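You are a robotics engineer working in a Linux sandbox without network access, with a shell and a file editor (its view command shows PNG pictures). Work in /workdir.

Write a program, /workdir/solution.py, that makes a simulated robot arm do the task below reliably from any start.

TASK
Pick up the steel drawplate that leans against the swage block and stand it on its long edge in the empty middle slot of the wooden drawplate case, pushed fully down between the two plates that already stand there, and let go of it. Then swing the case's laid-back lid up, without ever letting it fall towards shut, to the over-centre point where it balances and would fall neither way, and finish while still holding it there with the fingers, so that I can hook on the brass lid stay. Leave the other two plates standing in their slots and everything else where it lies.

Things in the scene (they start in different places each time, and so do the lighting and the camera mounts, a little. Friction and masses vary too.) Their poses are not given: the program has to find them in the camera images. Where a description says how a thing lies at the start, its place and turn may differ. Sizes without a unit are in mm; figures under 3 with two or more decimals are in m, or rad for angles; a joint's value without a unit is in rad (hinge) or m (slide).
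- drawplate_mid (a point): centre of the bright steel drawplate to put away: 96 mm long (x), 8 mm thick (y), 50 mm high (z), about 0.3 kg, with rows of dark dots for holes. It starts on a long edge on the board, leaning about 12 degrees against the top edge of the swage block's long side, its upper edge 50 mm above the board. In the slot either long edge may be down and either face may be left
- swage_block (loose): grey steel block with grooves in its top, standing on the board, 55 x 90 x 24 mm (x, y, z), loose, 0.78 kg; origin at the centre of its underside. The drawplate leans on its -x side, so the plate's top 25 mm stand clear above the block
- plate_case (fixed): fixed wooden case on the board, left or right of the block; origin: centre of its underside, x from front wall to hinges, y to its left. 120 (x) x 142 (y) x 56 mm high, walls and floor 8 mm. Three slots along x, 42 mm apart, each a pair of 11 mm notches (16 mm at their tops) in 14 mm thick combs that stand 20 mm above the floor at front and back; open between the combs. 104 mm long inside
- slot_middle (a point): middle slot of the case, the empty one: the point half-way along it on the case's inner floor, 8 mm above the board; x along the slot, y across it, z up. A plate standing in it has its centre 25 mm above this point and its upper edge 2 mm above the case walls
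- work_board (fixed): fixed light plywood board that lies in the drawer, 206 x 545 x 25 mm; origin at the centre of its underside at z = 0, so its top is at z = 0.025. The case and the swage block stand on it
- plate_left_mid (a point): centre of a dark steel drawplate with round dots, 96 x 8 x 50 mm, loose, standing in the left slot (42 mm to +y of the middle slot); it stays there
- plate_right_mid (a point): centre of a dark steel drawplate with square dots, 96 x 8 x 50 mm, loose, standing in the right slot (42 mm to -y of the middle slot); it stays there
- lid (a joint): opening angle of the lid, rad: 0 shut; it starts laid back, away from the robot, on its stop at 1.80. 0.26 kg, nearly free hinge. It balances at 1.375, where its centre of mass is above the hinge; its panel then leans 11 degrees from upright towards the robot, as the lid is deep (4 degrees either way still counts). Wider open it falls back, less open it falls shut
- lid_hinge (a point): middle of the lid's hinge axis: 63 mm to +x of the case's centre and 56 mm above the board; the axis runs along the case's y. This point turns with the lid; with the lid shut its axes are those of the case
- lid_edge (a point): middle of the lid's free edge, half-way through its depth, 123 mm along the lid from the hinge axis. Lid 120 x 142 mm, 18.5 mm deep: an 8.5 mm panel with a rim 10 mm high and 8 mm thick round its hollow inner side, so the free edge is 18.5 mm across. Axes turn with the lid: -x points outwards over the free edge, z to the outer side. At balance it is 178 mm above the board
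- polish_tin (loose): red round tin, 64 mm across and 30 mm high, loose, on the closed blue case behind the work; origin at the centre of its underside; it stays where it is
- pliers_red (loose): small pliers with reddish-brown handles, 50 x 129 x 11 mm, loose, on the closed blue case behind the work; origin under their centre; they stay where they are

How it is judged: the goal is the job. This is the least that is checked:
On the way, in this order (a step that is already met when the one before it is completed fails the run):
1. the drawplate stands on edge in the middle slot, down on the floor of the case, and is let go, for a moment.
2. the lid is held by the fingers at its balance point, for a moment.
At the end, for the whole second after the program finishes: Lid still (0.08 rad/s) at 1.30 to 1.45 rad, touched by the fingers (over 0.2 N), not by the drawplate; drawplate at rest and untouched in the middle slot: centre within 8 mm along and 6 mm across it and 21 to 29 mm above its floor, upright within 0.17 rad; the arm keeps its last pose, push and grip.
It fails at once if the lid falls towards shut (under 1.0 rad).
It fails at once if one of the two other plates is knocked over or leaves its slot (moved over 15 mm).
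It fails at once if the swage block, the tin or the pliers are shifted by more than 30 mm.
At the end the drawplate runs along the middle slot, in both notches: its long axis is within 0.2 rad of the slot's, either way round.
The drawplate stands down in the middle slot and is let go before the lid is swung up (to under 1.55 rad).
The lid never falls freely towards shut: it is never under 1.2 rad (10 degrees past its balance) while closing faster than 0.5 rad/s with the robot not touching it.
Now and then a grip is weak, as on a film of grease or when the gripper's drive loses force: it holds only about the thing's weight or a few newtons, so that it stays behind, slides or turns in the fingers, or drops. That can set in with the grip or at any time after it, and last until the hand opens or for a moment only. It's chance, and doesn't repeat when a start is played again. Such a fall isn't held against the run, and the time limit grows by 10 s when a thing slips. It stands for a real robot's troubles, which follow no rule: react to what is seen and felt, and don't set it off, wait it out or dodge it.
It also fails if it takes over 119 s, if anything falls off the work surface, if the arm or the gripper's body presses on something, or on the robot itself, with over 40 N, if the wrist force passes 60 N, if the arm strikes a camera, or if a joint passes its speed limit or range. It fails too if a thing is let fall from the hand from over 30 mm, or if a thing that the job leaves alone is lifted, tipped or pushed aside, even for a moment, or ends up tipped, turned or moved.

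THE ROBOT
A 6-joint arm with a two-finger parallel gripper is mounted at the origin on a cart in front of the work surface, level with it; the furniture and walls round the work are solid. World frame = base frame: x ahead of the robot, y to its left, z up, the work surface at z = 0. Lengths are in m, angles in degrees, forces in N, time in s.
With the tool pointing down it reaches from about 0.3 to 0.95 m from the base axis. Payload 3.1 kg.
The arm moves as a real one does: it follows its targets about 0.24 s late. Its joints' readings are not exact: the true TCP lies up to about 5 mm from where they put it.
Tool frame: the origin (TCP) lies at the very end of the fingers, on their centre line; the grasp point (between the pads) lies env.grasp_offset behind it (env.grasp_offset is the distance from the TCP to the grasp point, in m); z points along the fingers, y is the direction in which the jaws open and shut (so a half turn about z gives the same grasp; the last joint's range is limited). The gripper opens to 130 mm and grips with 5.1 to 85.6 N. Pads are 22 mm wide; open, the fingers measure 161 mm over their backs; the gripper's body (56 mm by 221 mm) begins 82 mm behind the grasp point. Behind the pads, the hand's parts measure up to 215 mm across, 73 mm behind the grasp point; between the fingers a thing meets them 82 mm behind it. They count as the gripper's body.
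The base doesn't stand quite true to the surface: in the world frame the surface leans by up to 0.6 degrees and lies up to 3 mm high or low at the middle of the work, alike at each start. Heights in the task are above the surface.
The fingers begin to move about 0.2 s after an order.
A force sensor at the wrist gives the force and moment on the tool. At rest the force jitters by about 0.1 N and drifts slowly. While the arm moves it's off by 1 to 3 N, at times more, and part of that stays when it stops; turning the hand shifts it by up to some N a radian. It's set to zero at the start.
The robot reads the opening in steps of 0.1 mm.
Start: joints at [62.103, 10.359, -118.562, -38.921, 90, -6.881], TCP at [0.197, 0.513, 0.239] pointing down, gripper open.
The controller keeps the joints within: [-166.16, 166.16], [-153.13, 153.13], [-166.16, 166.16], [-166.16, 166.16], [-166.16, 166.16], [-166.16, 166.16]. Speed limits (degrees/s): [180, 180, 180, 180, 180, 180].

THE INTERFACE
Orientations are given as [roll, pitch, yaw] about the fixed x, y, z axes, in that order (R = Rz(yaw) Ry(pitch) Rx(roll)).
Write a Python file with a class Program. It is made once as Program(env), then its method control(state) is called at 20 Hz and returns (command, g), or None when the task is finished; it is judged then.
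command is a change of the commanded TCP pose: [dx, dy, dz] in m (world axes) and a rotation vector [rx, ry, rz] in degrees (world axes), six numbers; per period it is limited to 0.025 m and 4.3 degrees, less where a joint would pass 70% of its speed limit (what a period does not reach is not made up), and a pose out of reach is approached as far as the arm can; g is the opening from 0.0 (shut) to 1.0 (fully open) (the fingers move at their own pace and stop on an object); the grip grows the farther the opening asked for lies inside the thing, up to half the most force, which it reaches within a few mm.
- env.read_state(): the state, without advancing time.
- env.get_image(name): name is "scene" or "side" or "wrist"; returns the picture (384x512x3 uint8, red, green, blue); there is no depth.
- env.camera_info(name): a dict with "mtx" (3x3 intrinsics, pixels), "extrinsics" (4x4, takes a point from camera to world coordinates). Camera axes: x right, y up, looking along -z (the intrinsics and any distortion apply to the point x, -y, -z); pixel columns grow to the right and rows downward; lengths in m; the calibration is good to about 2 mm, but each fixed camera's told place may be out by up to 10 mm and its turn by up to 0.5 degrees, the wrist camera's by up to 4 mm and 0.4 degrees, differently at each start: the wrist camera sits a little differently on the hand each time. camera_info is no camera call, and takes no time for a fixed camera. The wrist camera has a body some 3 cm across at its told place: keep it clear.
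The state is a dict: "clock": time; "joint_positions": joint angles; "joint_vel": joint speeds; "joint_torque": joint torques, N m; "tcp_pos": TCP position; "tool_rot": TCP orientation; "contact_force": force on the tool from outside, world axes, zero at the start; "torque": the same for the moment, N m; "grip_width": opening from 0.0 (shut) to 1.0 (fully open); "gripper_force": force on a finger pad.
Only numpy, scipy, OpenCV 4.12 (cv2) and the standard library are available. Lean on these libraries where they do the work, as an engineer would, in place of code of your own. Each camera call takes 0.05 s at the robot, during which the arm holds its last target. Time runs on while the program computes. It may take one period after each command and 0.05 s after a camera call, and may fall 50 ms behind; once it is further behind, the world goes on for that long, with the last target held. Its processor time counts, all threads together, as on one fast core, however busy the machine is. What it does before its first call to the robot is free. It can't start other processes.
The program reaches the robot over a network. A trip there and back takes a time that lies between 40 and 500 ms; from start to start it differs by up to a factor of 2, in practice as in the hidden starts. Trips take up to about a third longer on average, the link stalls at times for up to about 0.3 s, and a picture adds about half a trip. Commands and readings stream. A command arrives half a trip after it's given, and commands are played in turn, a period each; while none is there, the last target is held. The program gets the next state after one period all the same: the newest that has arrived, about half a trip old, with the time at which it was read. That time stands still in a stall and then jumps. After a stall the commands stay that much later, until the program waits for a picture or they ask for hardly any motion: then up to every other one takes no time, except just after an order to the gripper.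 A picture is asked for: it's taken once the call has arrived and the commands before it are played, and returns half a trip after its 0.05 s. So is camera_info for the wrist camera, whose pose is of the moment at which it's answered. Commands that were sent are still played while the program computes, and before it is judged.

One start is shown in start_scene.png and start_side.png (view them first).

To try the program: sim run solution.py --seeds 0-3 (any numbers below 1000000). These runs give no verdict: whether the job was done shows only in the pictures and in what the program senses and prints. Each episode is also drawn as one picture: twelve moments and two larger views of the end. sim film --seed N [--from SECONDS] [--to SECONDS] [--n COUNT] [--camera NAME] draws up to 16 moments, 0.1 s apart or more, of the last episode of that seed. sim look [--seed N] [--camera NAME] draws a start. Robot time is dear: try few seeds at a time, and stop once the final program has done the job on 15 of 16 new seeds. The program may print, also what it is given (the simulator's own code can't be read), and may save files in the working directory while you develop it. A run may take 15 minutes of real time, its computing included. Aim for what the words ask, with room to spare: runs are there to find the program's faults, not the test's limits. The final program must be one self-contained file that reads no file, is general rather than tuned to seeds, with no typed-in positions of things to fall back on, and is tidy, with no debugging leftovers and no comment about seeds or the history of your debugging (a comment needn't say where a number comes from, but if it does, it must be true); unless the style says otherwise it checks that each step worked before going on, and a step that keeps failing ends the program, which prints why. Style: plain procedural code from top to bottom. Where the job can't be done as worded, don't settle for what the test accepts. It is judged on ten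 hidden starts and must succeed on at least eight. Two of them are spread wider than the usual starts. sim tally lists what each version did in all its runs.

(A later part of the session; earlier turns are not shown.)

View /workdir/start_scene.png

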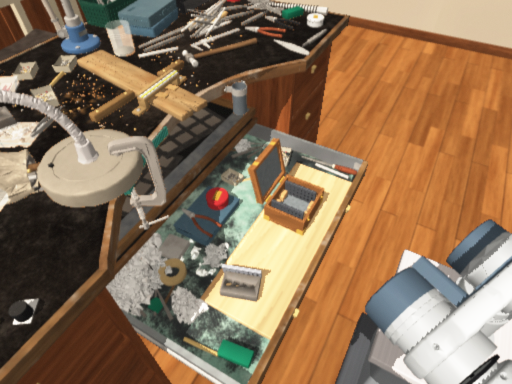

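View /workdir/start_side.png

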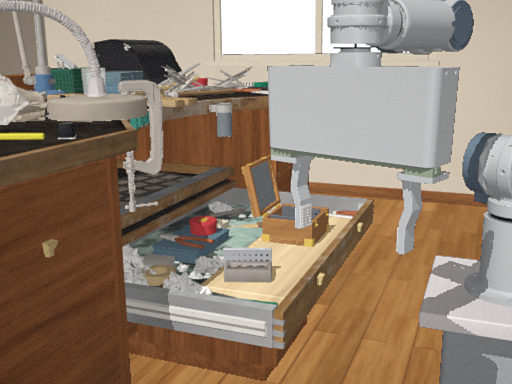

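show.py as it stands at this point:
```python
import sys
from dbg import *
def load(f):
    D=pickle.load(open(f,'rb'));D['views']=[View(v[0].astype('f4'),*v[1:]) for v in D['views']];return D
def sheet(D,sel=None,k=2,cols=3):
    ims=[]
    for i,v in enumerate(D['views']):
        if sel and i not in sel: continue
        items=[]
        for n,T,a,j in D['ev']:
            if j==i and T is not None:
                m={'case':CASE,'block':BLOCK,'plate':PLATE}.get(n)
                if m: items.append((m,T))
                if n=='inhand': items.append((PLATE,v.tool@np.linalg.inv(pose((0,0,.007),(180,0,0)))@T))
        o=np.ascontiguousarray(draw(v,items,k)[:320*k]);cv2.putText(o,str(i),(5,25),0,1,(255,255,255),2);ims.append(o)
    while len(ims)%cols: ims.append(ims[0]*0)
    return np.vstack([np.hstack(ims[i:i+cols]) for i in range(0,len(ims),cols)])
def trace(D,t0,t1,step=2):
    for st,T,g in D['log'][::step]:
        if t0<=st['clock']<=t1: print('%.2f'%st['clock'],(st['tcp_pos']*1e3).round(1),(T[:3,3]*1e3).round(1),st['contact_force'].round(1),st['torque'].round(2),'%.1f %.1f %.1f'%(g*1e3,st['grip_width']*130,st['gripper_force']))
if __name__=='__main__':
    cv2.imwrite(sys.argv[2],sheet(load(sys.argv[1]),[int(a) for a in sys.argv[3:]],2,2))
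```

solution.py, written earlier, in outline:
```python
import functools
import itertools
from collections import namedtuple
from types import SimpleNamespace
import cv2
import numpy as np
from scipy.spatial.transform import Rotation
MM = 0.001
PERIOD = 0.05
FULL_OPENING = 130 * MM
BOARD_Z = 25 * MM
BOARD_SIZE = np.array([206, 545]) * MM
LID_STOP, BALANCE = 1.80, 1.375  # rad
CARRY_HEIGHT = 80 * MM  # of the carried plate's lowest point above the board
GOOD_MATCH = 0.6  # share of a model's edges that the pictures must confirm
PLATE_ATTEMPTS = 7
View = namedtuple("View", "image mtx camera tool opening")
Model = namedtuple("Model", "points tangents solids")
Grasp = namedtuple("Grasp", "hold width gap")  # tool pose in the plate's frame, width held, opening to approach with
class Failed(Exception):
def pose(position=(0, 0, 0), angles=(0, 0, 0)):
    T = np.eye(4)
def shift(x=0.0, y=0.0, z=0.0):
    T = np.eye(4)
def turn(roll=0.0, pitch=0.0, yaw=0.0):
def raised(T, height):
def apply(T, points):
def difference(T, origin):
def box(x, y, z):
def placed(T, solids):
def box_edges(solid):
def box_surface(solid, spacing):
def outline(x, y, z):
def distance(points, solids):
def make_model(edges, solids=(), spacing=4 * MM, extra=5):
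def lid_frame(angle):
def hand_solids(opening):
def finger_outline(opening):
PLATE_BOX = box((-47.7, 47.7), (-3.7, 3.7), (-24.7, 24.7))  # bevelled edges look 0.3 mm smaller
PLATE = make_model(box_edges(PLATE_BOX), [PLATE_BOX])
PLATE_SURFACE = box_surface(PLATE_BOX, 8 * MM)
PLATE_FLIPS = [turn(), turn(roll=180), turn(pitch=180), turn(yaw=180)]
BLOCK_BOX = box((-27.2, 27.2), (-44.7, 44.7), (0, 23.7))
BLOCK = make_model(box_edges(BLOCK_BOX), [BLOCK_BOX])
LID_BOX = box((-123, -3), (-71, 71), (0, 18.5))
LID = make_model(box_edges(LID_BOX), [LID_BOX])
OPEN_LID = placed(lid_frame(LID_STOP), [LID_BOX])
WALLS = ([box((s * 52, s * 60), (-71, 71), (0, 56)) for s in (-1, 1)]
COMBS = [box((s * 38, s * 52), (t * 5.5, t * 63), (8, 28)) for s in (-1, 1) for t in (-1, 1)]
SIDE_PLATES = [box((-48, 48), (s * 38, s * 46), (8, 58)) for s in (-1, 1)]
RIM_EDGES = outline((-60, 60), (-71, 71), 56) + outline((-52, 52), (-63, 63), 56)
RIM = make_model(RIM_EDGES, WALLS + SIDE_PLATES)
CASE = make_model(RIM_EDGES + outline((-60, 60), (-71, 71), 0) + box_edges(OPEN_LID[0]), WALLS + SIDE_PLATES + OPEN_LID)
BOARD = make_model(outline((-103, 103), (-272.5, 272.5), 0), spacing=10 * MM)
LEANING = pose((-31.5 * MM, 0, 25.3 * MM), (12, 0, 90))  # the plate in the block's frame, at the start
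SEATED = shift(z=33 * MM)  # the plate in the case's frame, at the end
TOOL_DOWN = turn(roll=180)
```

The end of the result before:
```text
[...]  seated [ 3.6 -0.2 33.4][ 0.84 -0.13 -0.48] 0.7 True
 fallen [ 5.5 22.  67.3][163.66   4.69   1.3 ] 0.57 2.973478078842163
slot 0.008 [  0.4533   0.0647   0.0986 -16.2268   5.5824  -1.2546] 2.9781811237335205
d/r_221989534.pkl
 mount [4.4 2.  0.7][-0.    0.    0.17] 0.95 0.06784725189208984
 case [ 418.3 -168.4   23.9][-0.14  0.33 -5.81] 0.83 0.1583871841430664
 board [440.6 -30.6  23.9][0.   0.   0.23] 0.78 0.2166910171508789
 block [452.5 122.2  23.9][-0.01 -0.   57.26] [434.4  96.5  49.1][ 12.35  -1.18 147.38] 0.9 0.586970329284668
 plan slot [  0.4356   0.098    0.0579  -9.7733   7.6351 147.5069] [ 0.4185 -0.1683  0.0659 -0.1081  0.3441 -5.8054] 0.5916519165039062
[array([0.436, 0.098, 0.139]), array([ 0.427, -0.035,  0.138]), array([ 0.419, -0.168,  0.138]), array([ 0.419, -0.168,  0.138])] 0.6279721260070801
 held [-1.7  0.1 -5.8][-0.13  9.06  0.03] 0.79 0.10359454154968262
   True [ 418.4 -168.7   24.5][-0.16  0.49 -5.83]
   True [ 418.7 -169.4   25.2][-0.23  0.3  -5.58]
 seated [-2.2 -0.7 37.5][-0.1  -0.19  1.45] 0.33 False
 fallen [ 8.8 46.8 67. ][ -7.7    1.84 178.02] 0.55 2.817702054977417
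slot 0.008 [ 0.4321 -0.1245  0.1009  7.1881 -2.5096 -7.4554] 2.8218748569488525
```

```bash
cd /workdir; cat > t12.py <<'E'
from show import *
ims=[]
for f in sorted(glob.glob('d/r_*')):
    D=load(f);V=D['views']
    e,q=mount_error(V[0])
    mount=np.linalg.inv(e)@np.linalg.inv(V[0].tool)@V[0].camera
    V=[v._replace(camera=v.tool@mount) for v in V]
    board=shift(.44,-.025,.025)
    C,q=find_case(V[0],board);sc=SimpleNamespace(board=board,case=C);sc.block,P,q=find_block(V[0],sc)
    update_case(sc,V[4])
    p,q=find_fallen_plate(V[4:6],sc,sc.case[:3,3])
    hold=shift(z=.007)@TOOL_DOWN
    H,q=find_held_plate(V[3],hold)
    ims.append(np.hstack([draw(V[3],[(PLATE,H)],4,(H[:3,3]+[.02,0,0],60)),draw(V[0],[(PLATE,P)],4,(P[:3,3],60))]+[draw(v,[(PLATE,p)],3,(p[:3,3],80)) for v in V[4:6]]))
cv2.imwrite('o.png',np.vstack(ims))
E
OMP_NUM_THREADS=1 python3 t12.py
```

View /workdir/o.png

```text
Traceback (most recent call last):
  File "/workdir/t12.py", line 14, in <module>
    ims.append(np.hstack([draw(V[3],[(PLATE,H)],4,(H[:3,3]+[.02,0,0],60)),draw(V[0],[(PLATE,P)],4,(P[:3,3],60))]+[draw(v,[(PLATE,p)],3,(p[:3,3],80)) for v in V[4:6]]))
                          ~~~~^^^^^^^^^^^^^^^^^^^^^^^^^^^^^^^^^^^^^^^^^^^
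  File "/workdir/dbg.py", line 11, in draw
    P=apply(T,m.points);uv=project(v,P)[unobstructed(v,P,sol)]
                                        ^^^^^^^^^^^^
NameError: name 'unobstructed' is not defined
```

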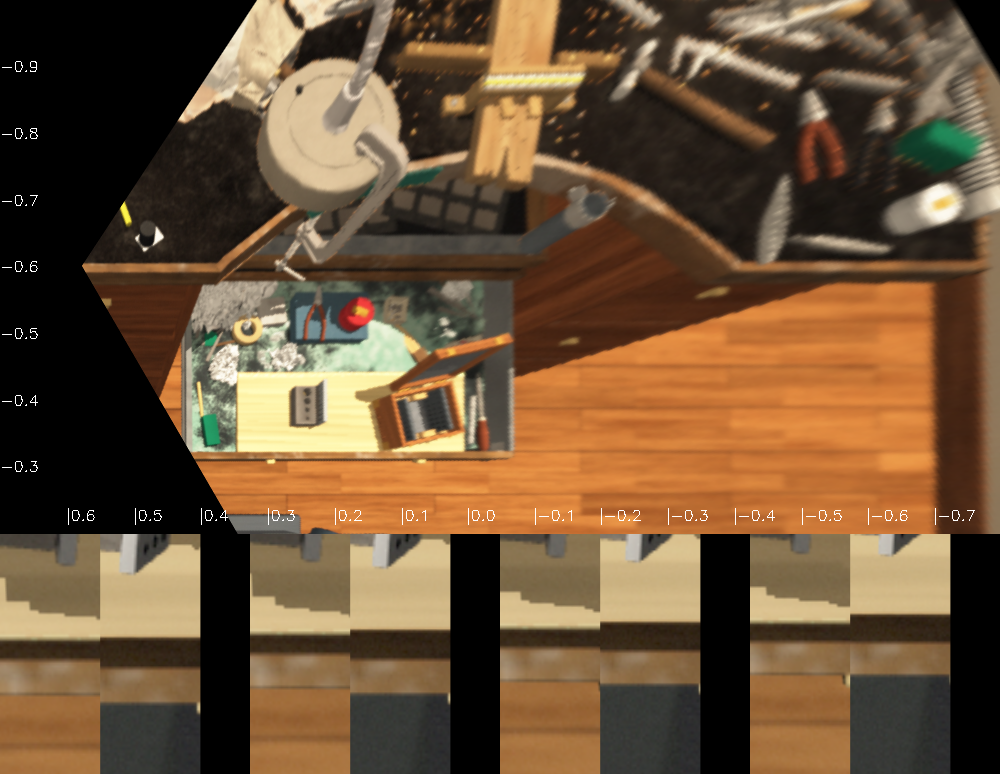

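```bash
cd /workdir; sed -i 's/unobstructed/visible/' dbg.py; OMP_NUM_THREADS=1 python3 t12.py
```

View /workdir/o.png

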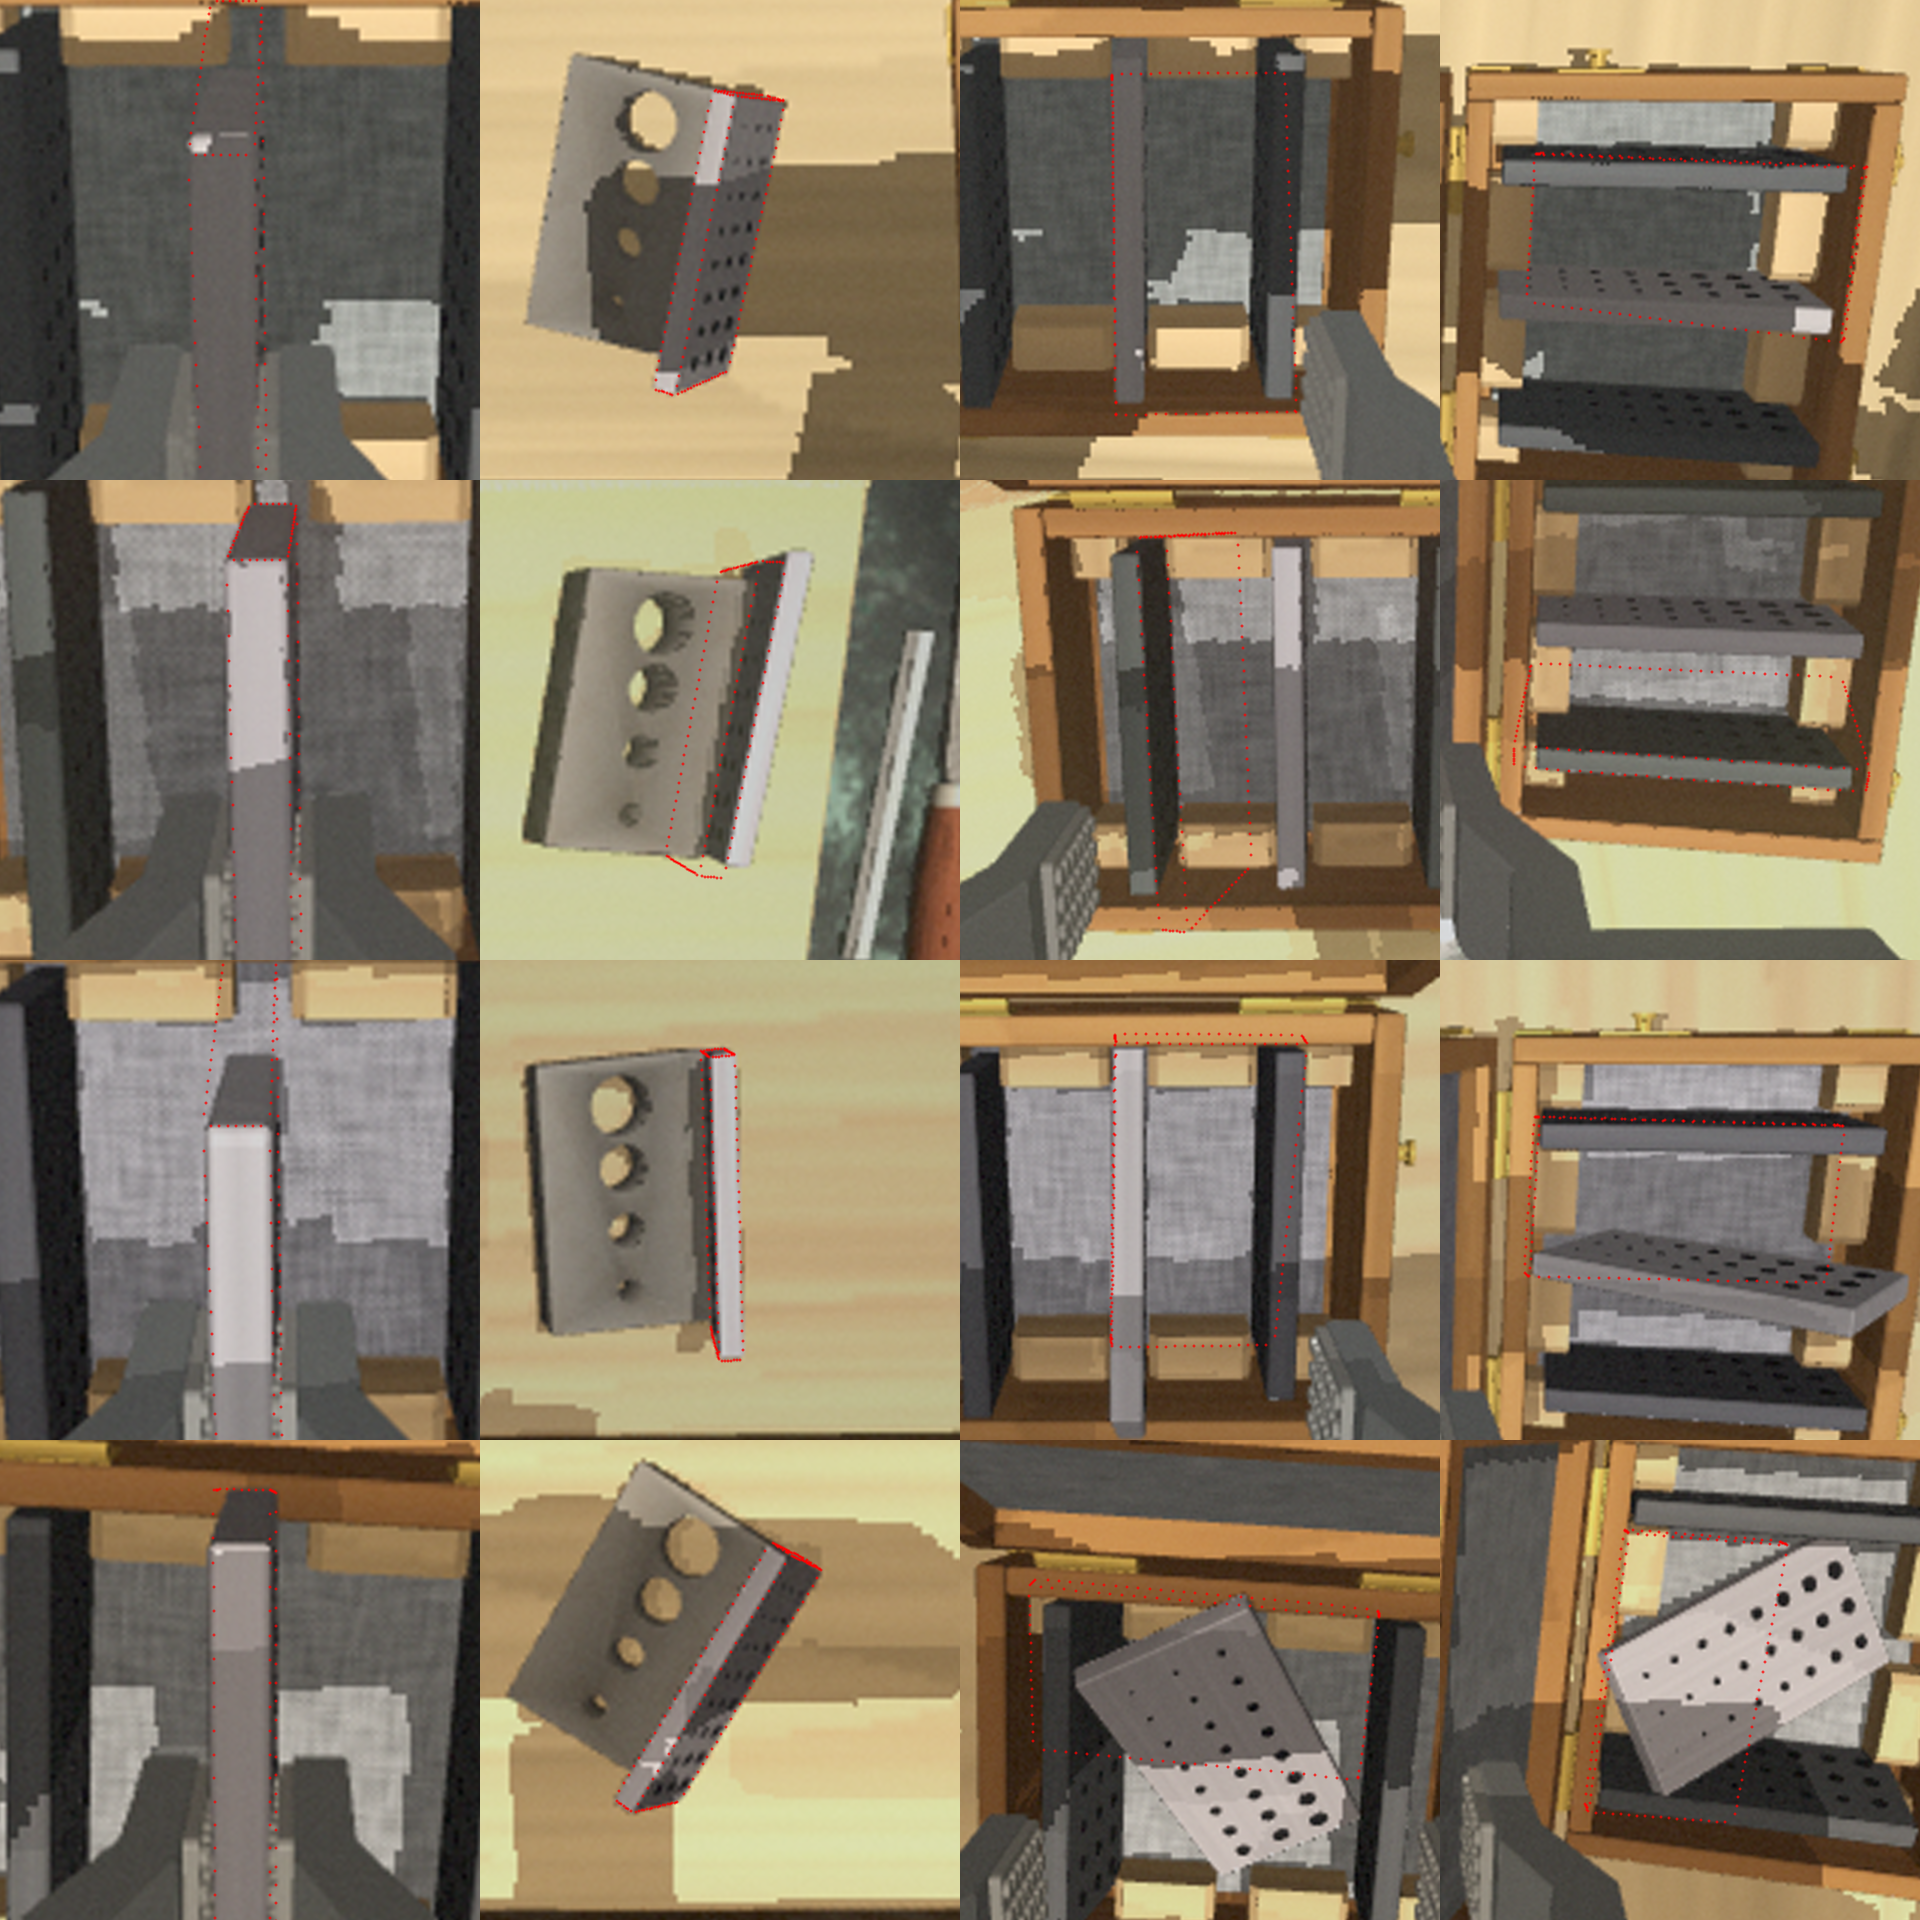

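```bash
cd /workdir; cat > t13.py <<'E'
from show import *
ims=[]
def prep(f):
    D=load(f);V=D['views']
    e,q=mount_error(V[0])
    mount=np.linalg.inv(e)@np.linalg.inv(V[0].tool)@V[0].camera
    V=[v._replace(camera=v.tool@mount) for v in V]
    board=shift(.4405,-.026,.0245)
    C,q=find_case(V[0],board);sc=SimpleNamespace(board=board,case=C);sc.block,P,q=find_block(V[0],sc)
    return V,sc,P
def face(v,P):
    X,Z=np.meshgrid(np.arange(-50,50,.2),np.arange(27,-27,-.2))
    s=np.sign(apply(np.linalg.inv(P),v.camera[:3,3])[1])
    uv=project(v,apply(P,np.stack([X,X*0+4*s,Z],-1)*MM)).astype('f4')
    o=cv2.remap(v.image,uv,None,cv2.INTER_CUBIC).clip(0,255).astype('u1')[...,::-1].copy()
    for x in range(-40,41,10): cv2.line(o,((x+50)*5,0),((x+50)*5,10),(0,255,0))
    for z in range(-20,21,10): cv2.line(o,(0,(27-z)*5),(10,(27-z)*5),(0,255,0))
    return o
if __name__=='__main__':
  V,sc,P=prep('d/r_221989534.pkl')
  ims=[face(V[0],P)]
  update_case(sc,V[4])
  rng=np.random.default_rng(0)
  T,q=best_fit(PLATE,[sc.case@pose(rng.normal([.008,0,.036],.005),(90+rng.normal(0,15),-30+rng.normal(0,8),25+rng.normal(0,8))) for i in range(150)],V[4:7],(10,10,10,15,15,15),CASE.solids,(6,4,3,2,1.5));print(s6(np.linalg.inv(sc.case)@T),q)
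  ims+=[face(v,T) for v in V[4:6]]
  g=face(V[5],T)[...,1].astype('f4');bh=cv2.morphologyEx(g,cv2.MORPH_BLACKHAT,np.ones((35,35)))
  n,l,st,c=cv2.connectedComponentsWithStats((bh>25).astype('u1'))
  print(np.array(sorted([(x/5-50,27-y/5,np.sqrt(s[4]/np.pi)/5) for (x,y),s in zip(c,st) if 10<s[4]<900])).round(1))
  for f in ['d/r_221982057.pkl','d/r_221986893.pkl']:
    V,sc,P=prep(f);ims.append(face(V[0],P))
  update_case(sc,V[5]);ims.append(face(V[5],sc.case@SEATED@shift(.002)))
  cv2.imwrite('o.png',np.vstack([np.hstack(ims[:3]),np.hstack(ims[3:6])]))
E
OMP_NUM_THREADS=1 python3 t13.py
```

View /workdir/o.png

```text
[ 8.7  2.5 36.4][ 88.24 -31.61  28.82] 0.7718233257801322
[[-48.7  -4.    3. ]
 [-39.5 -13.3   2.9]
 [-39.5  -0.4   3.3]
 [-28.5  12.8   3.3]
 [-28.5 -13.4   2.7]
 [-28.4  -0.3   2.9]
 [-17.4  -0.3   2.7]
 [-17.4  12.7   3. ]
 [-17.3 -13.4   2.4]
 [ -6.3  -0.4   2.4]
 [ -6.3  12.7   2.7]
 [ -6.2 -13.3   2.2]
 [  0.2 -20.    1.8]
 [  1.1 -26.7   0.4]
 [  4.9 -13.4   1.6]
 [  5.   12.6   2.4]
 [  5.   -0.3   2.1]
 [ 16.   12.7   2.2]
 [ 16.  -13.4   1.5]
 [ 16.1  -0.3   1.7]
 [ 27.1  -0.3   1.6]
 [ 27.2  12.8   1.9]
 [ 27.3 -13.5   1. ]
 [ 38.1  -0.4   1. ]
 [ 38.3  12.7   1.5]
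 [ 40.2   5.1   0.4]]
```

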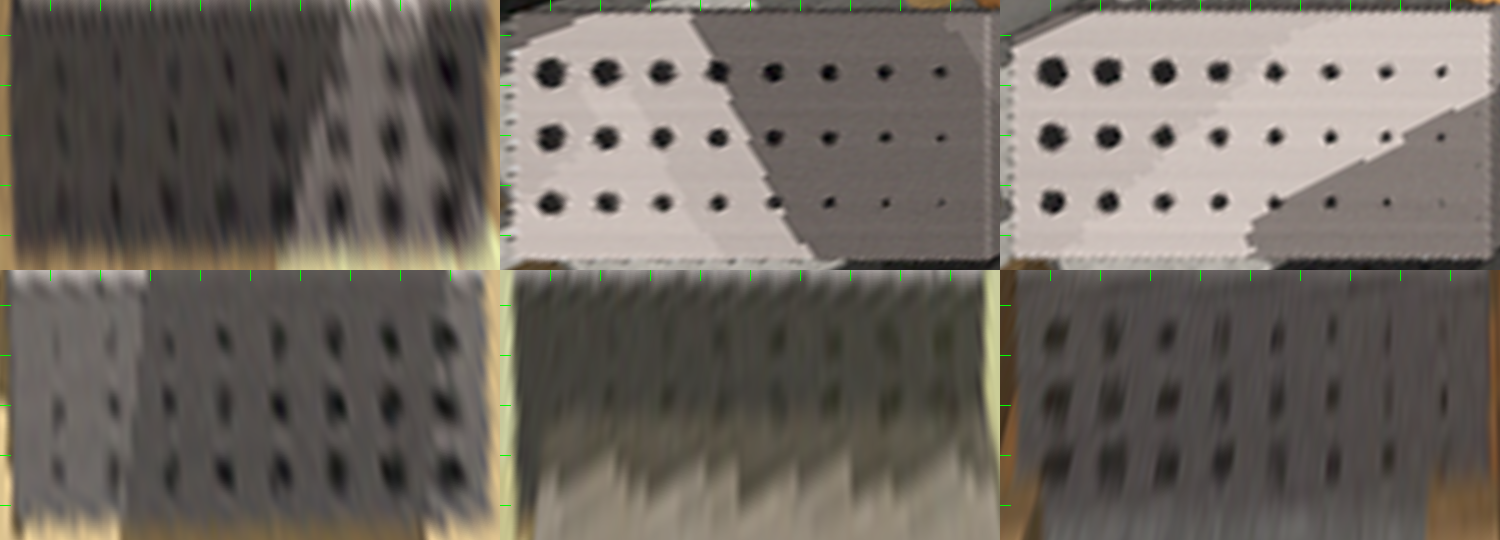

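```bash
cd /workdir; cat > t14.py <<'E'
from show import *
import solution as S
D=load('d/r_221986893.pkl');V=D['views']
e,q=mount_error(V[0]);mount=np.linalg.inv(e)@np.linalg.inv(V[0].tool)@V[0].camera
V=[v._replace(camera=v.tool@mount) for v in V]
board=shift(.44,-.025,.025)
C,q=find_case(V[0],board);sc=SimpleNamespace(board=board,case=C)
o=S.search
def se(*a):
    a=list(a);k=a[6];a[6]=8;r=o(*a)
    for T in r: print(s6(T))
    return r[:k]
S.search=se
b,p,q=find_block(V[0],sc);print(s6(b),s6(p),q)
xs=np.arange(.52,.40,-.002);ys=np.arange(-.17,-.30,-.002)
pv=plan_view(V[0],xs,ys,.075)
cv2.imwrite('o.png',cv2.resize(np.hstack([pv[...,::-1],np.dstack([material_mask(pv,'steel')*255]*3)]).astype('u1'),None,fx=8,fy=8,interpolation=0))
E
OMP_NUM_THREADS=1 python3 t14.py
```

View /workdir/o.png

```text
[ 462. -215.   25.][ 0.  0. 88.]
[ 462. -213.   25.][ 0.  0. 84.]
[ 462. -217.   25.][ 0.  0. 92.]
[ 462. -209.   25.][  0.   0. -92.]
[ 462. -217.   25.][  0.   0. -96.]
[ 460. -219.   25.][ 0.  0. 80.]
[ 498. -279.   25.][ 0.  0. 96.]
[ 460. -219.   25.][ 0.  0. 76.]
[ 462.2 -215.    25.1][ 0.    0.   85.47] [ 460.2 -246.1   50.2][ 11.95   0.46 175.84] 0.5455168155359196
```

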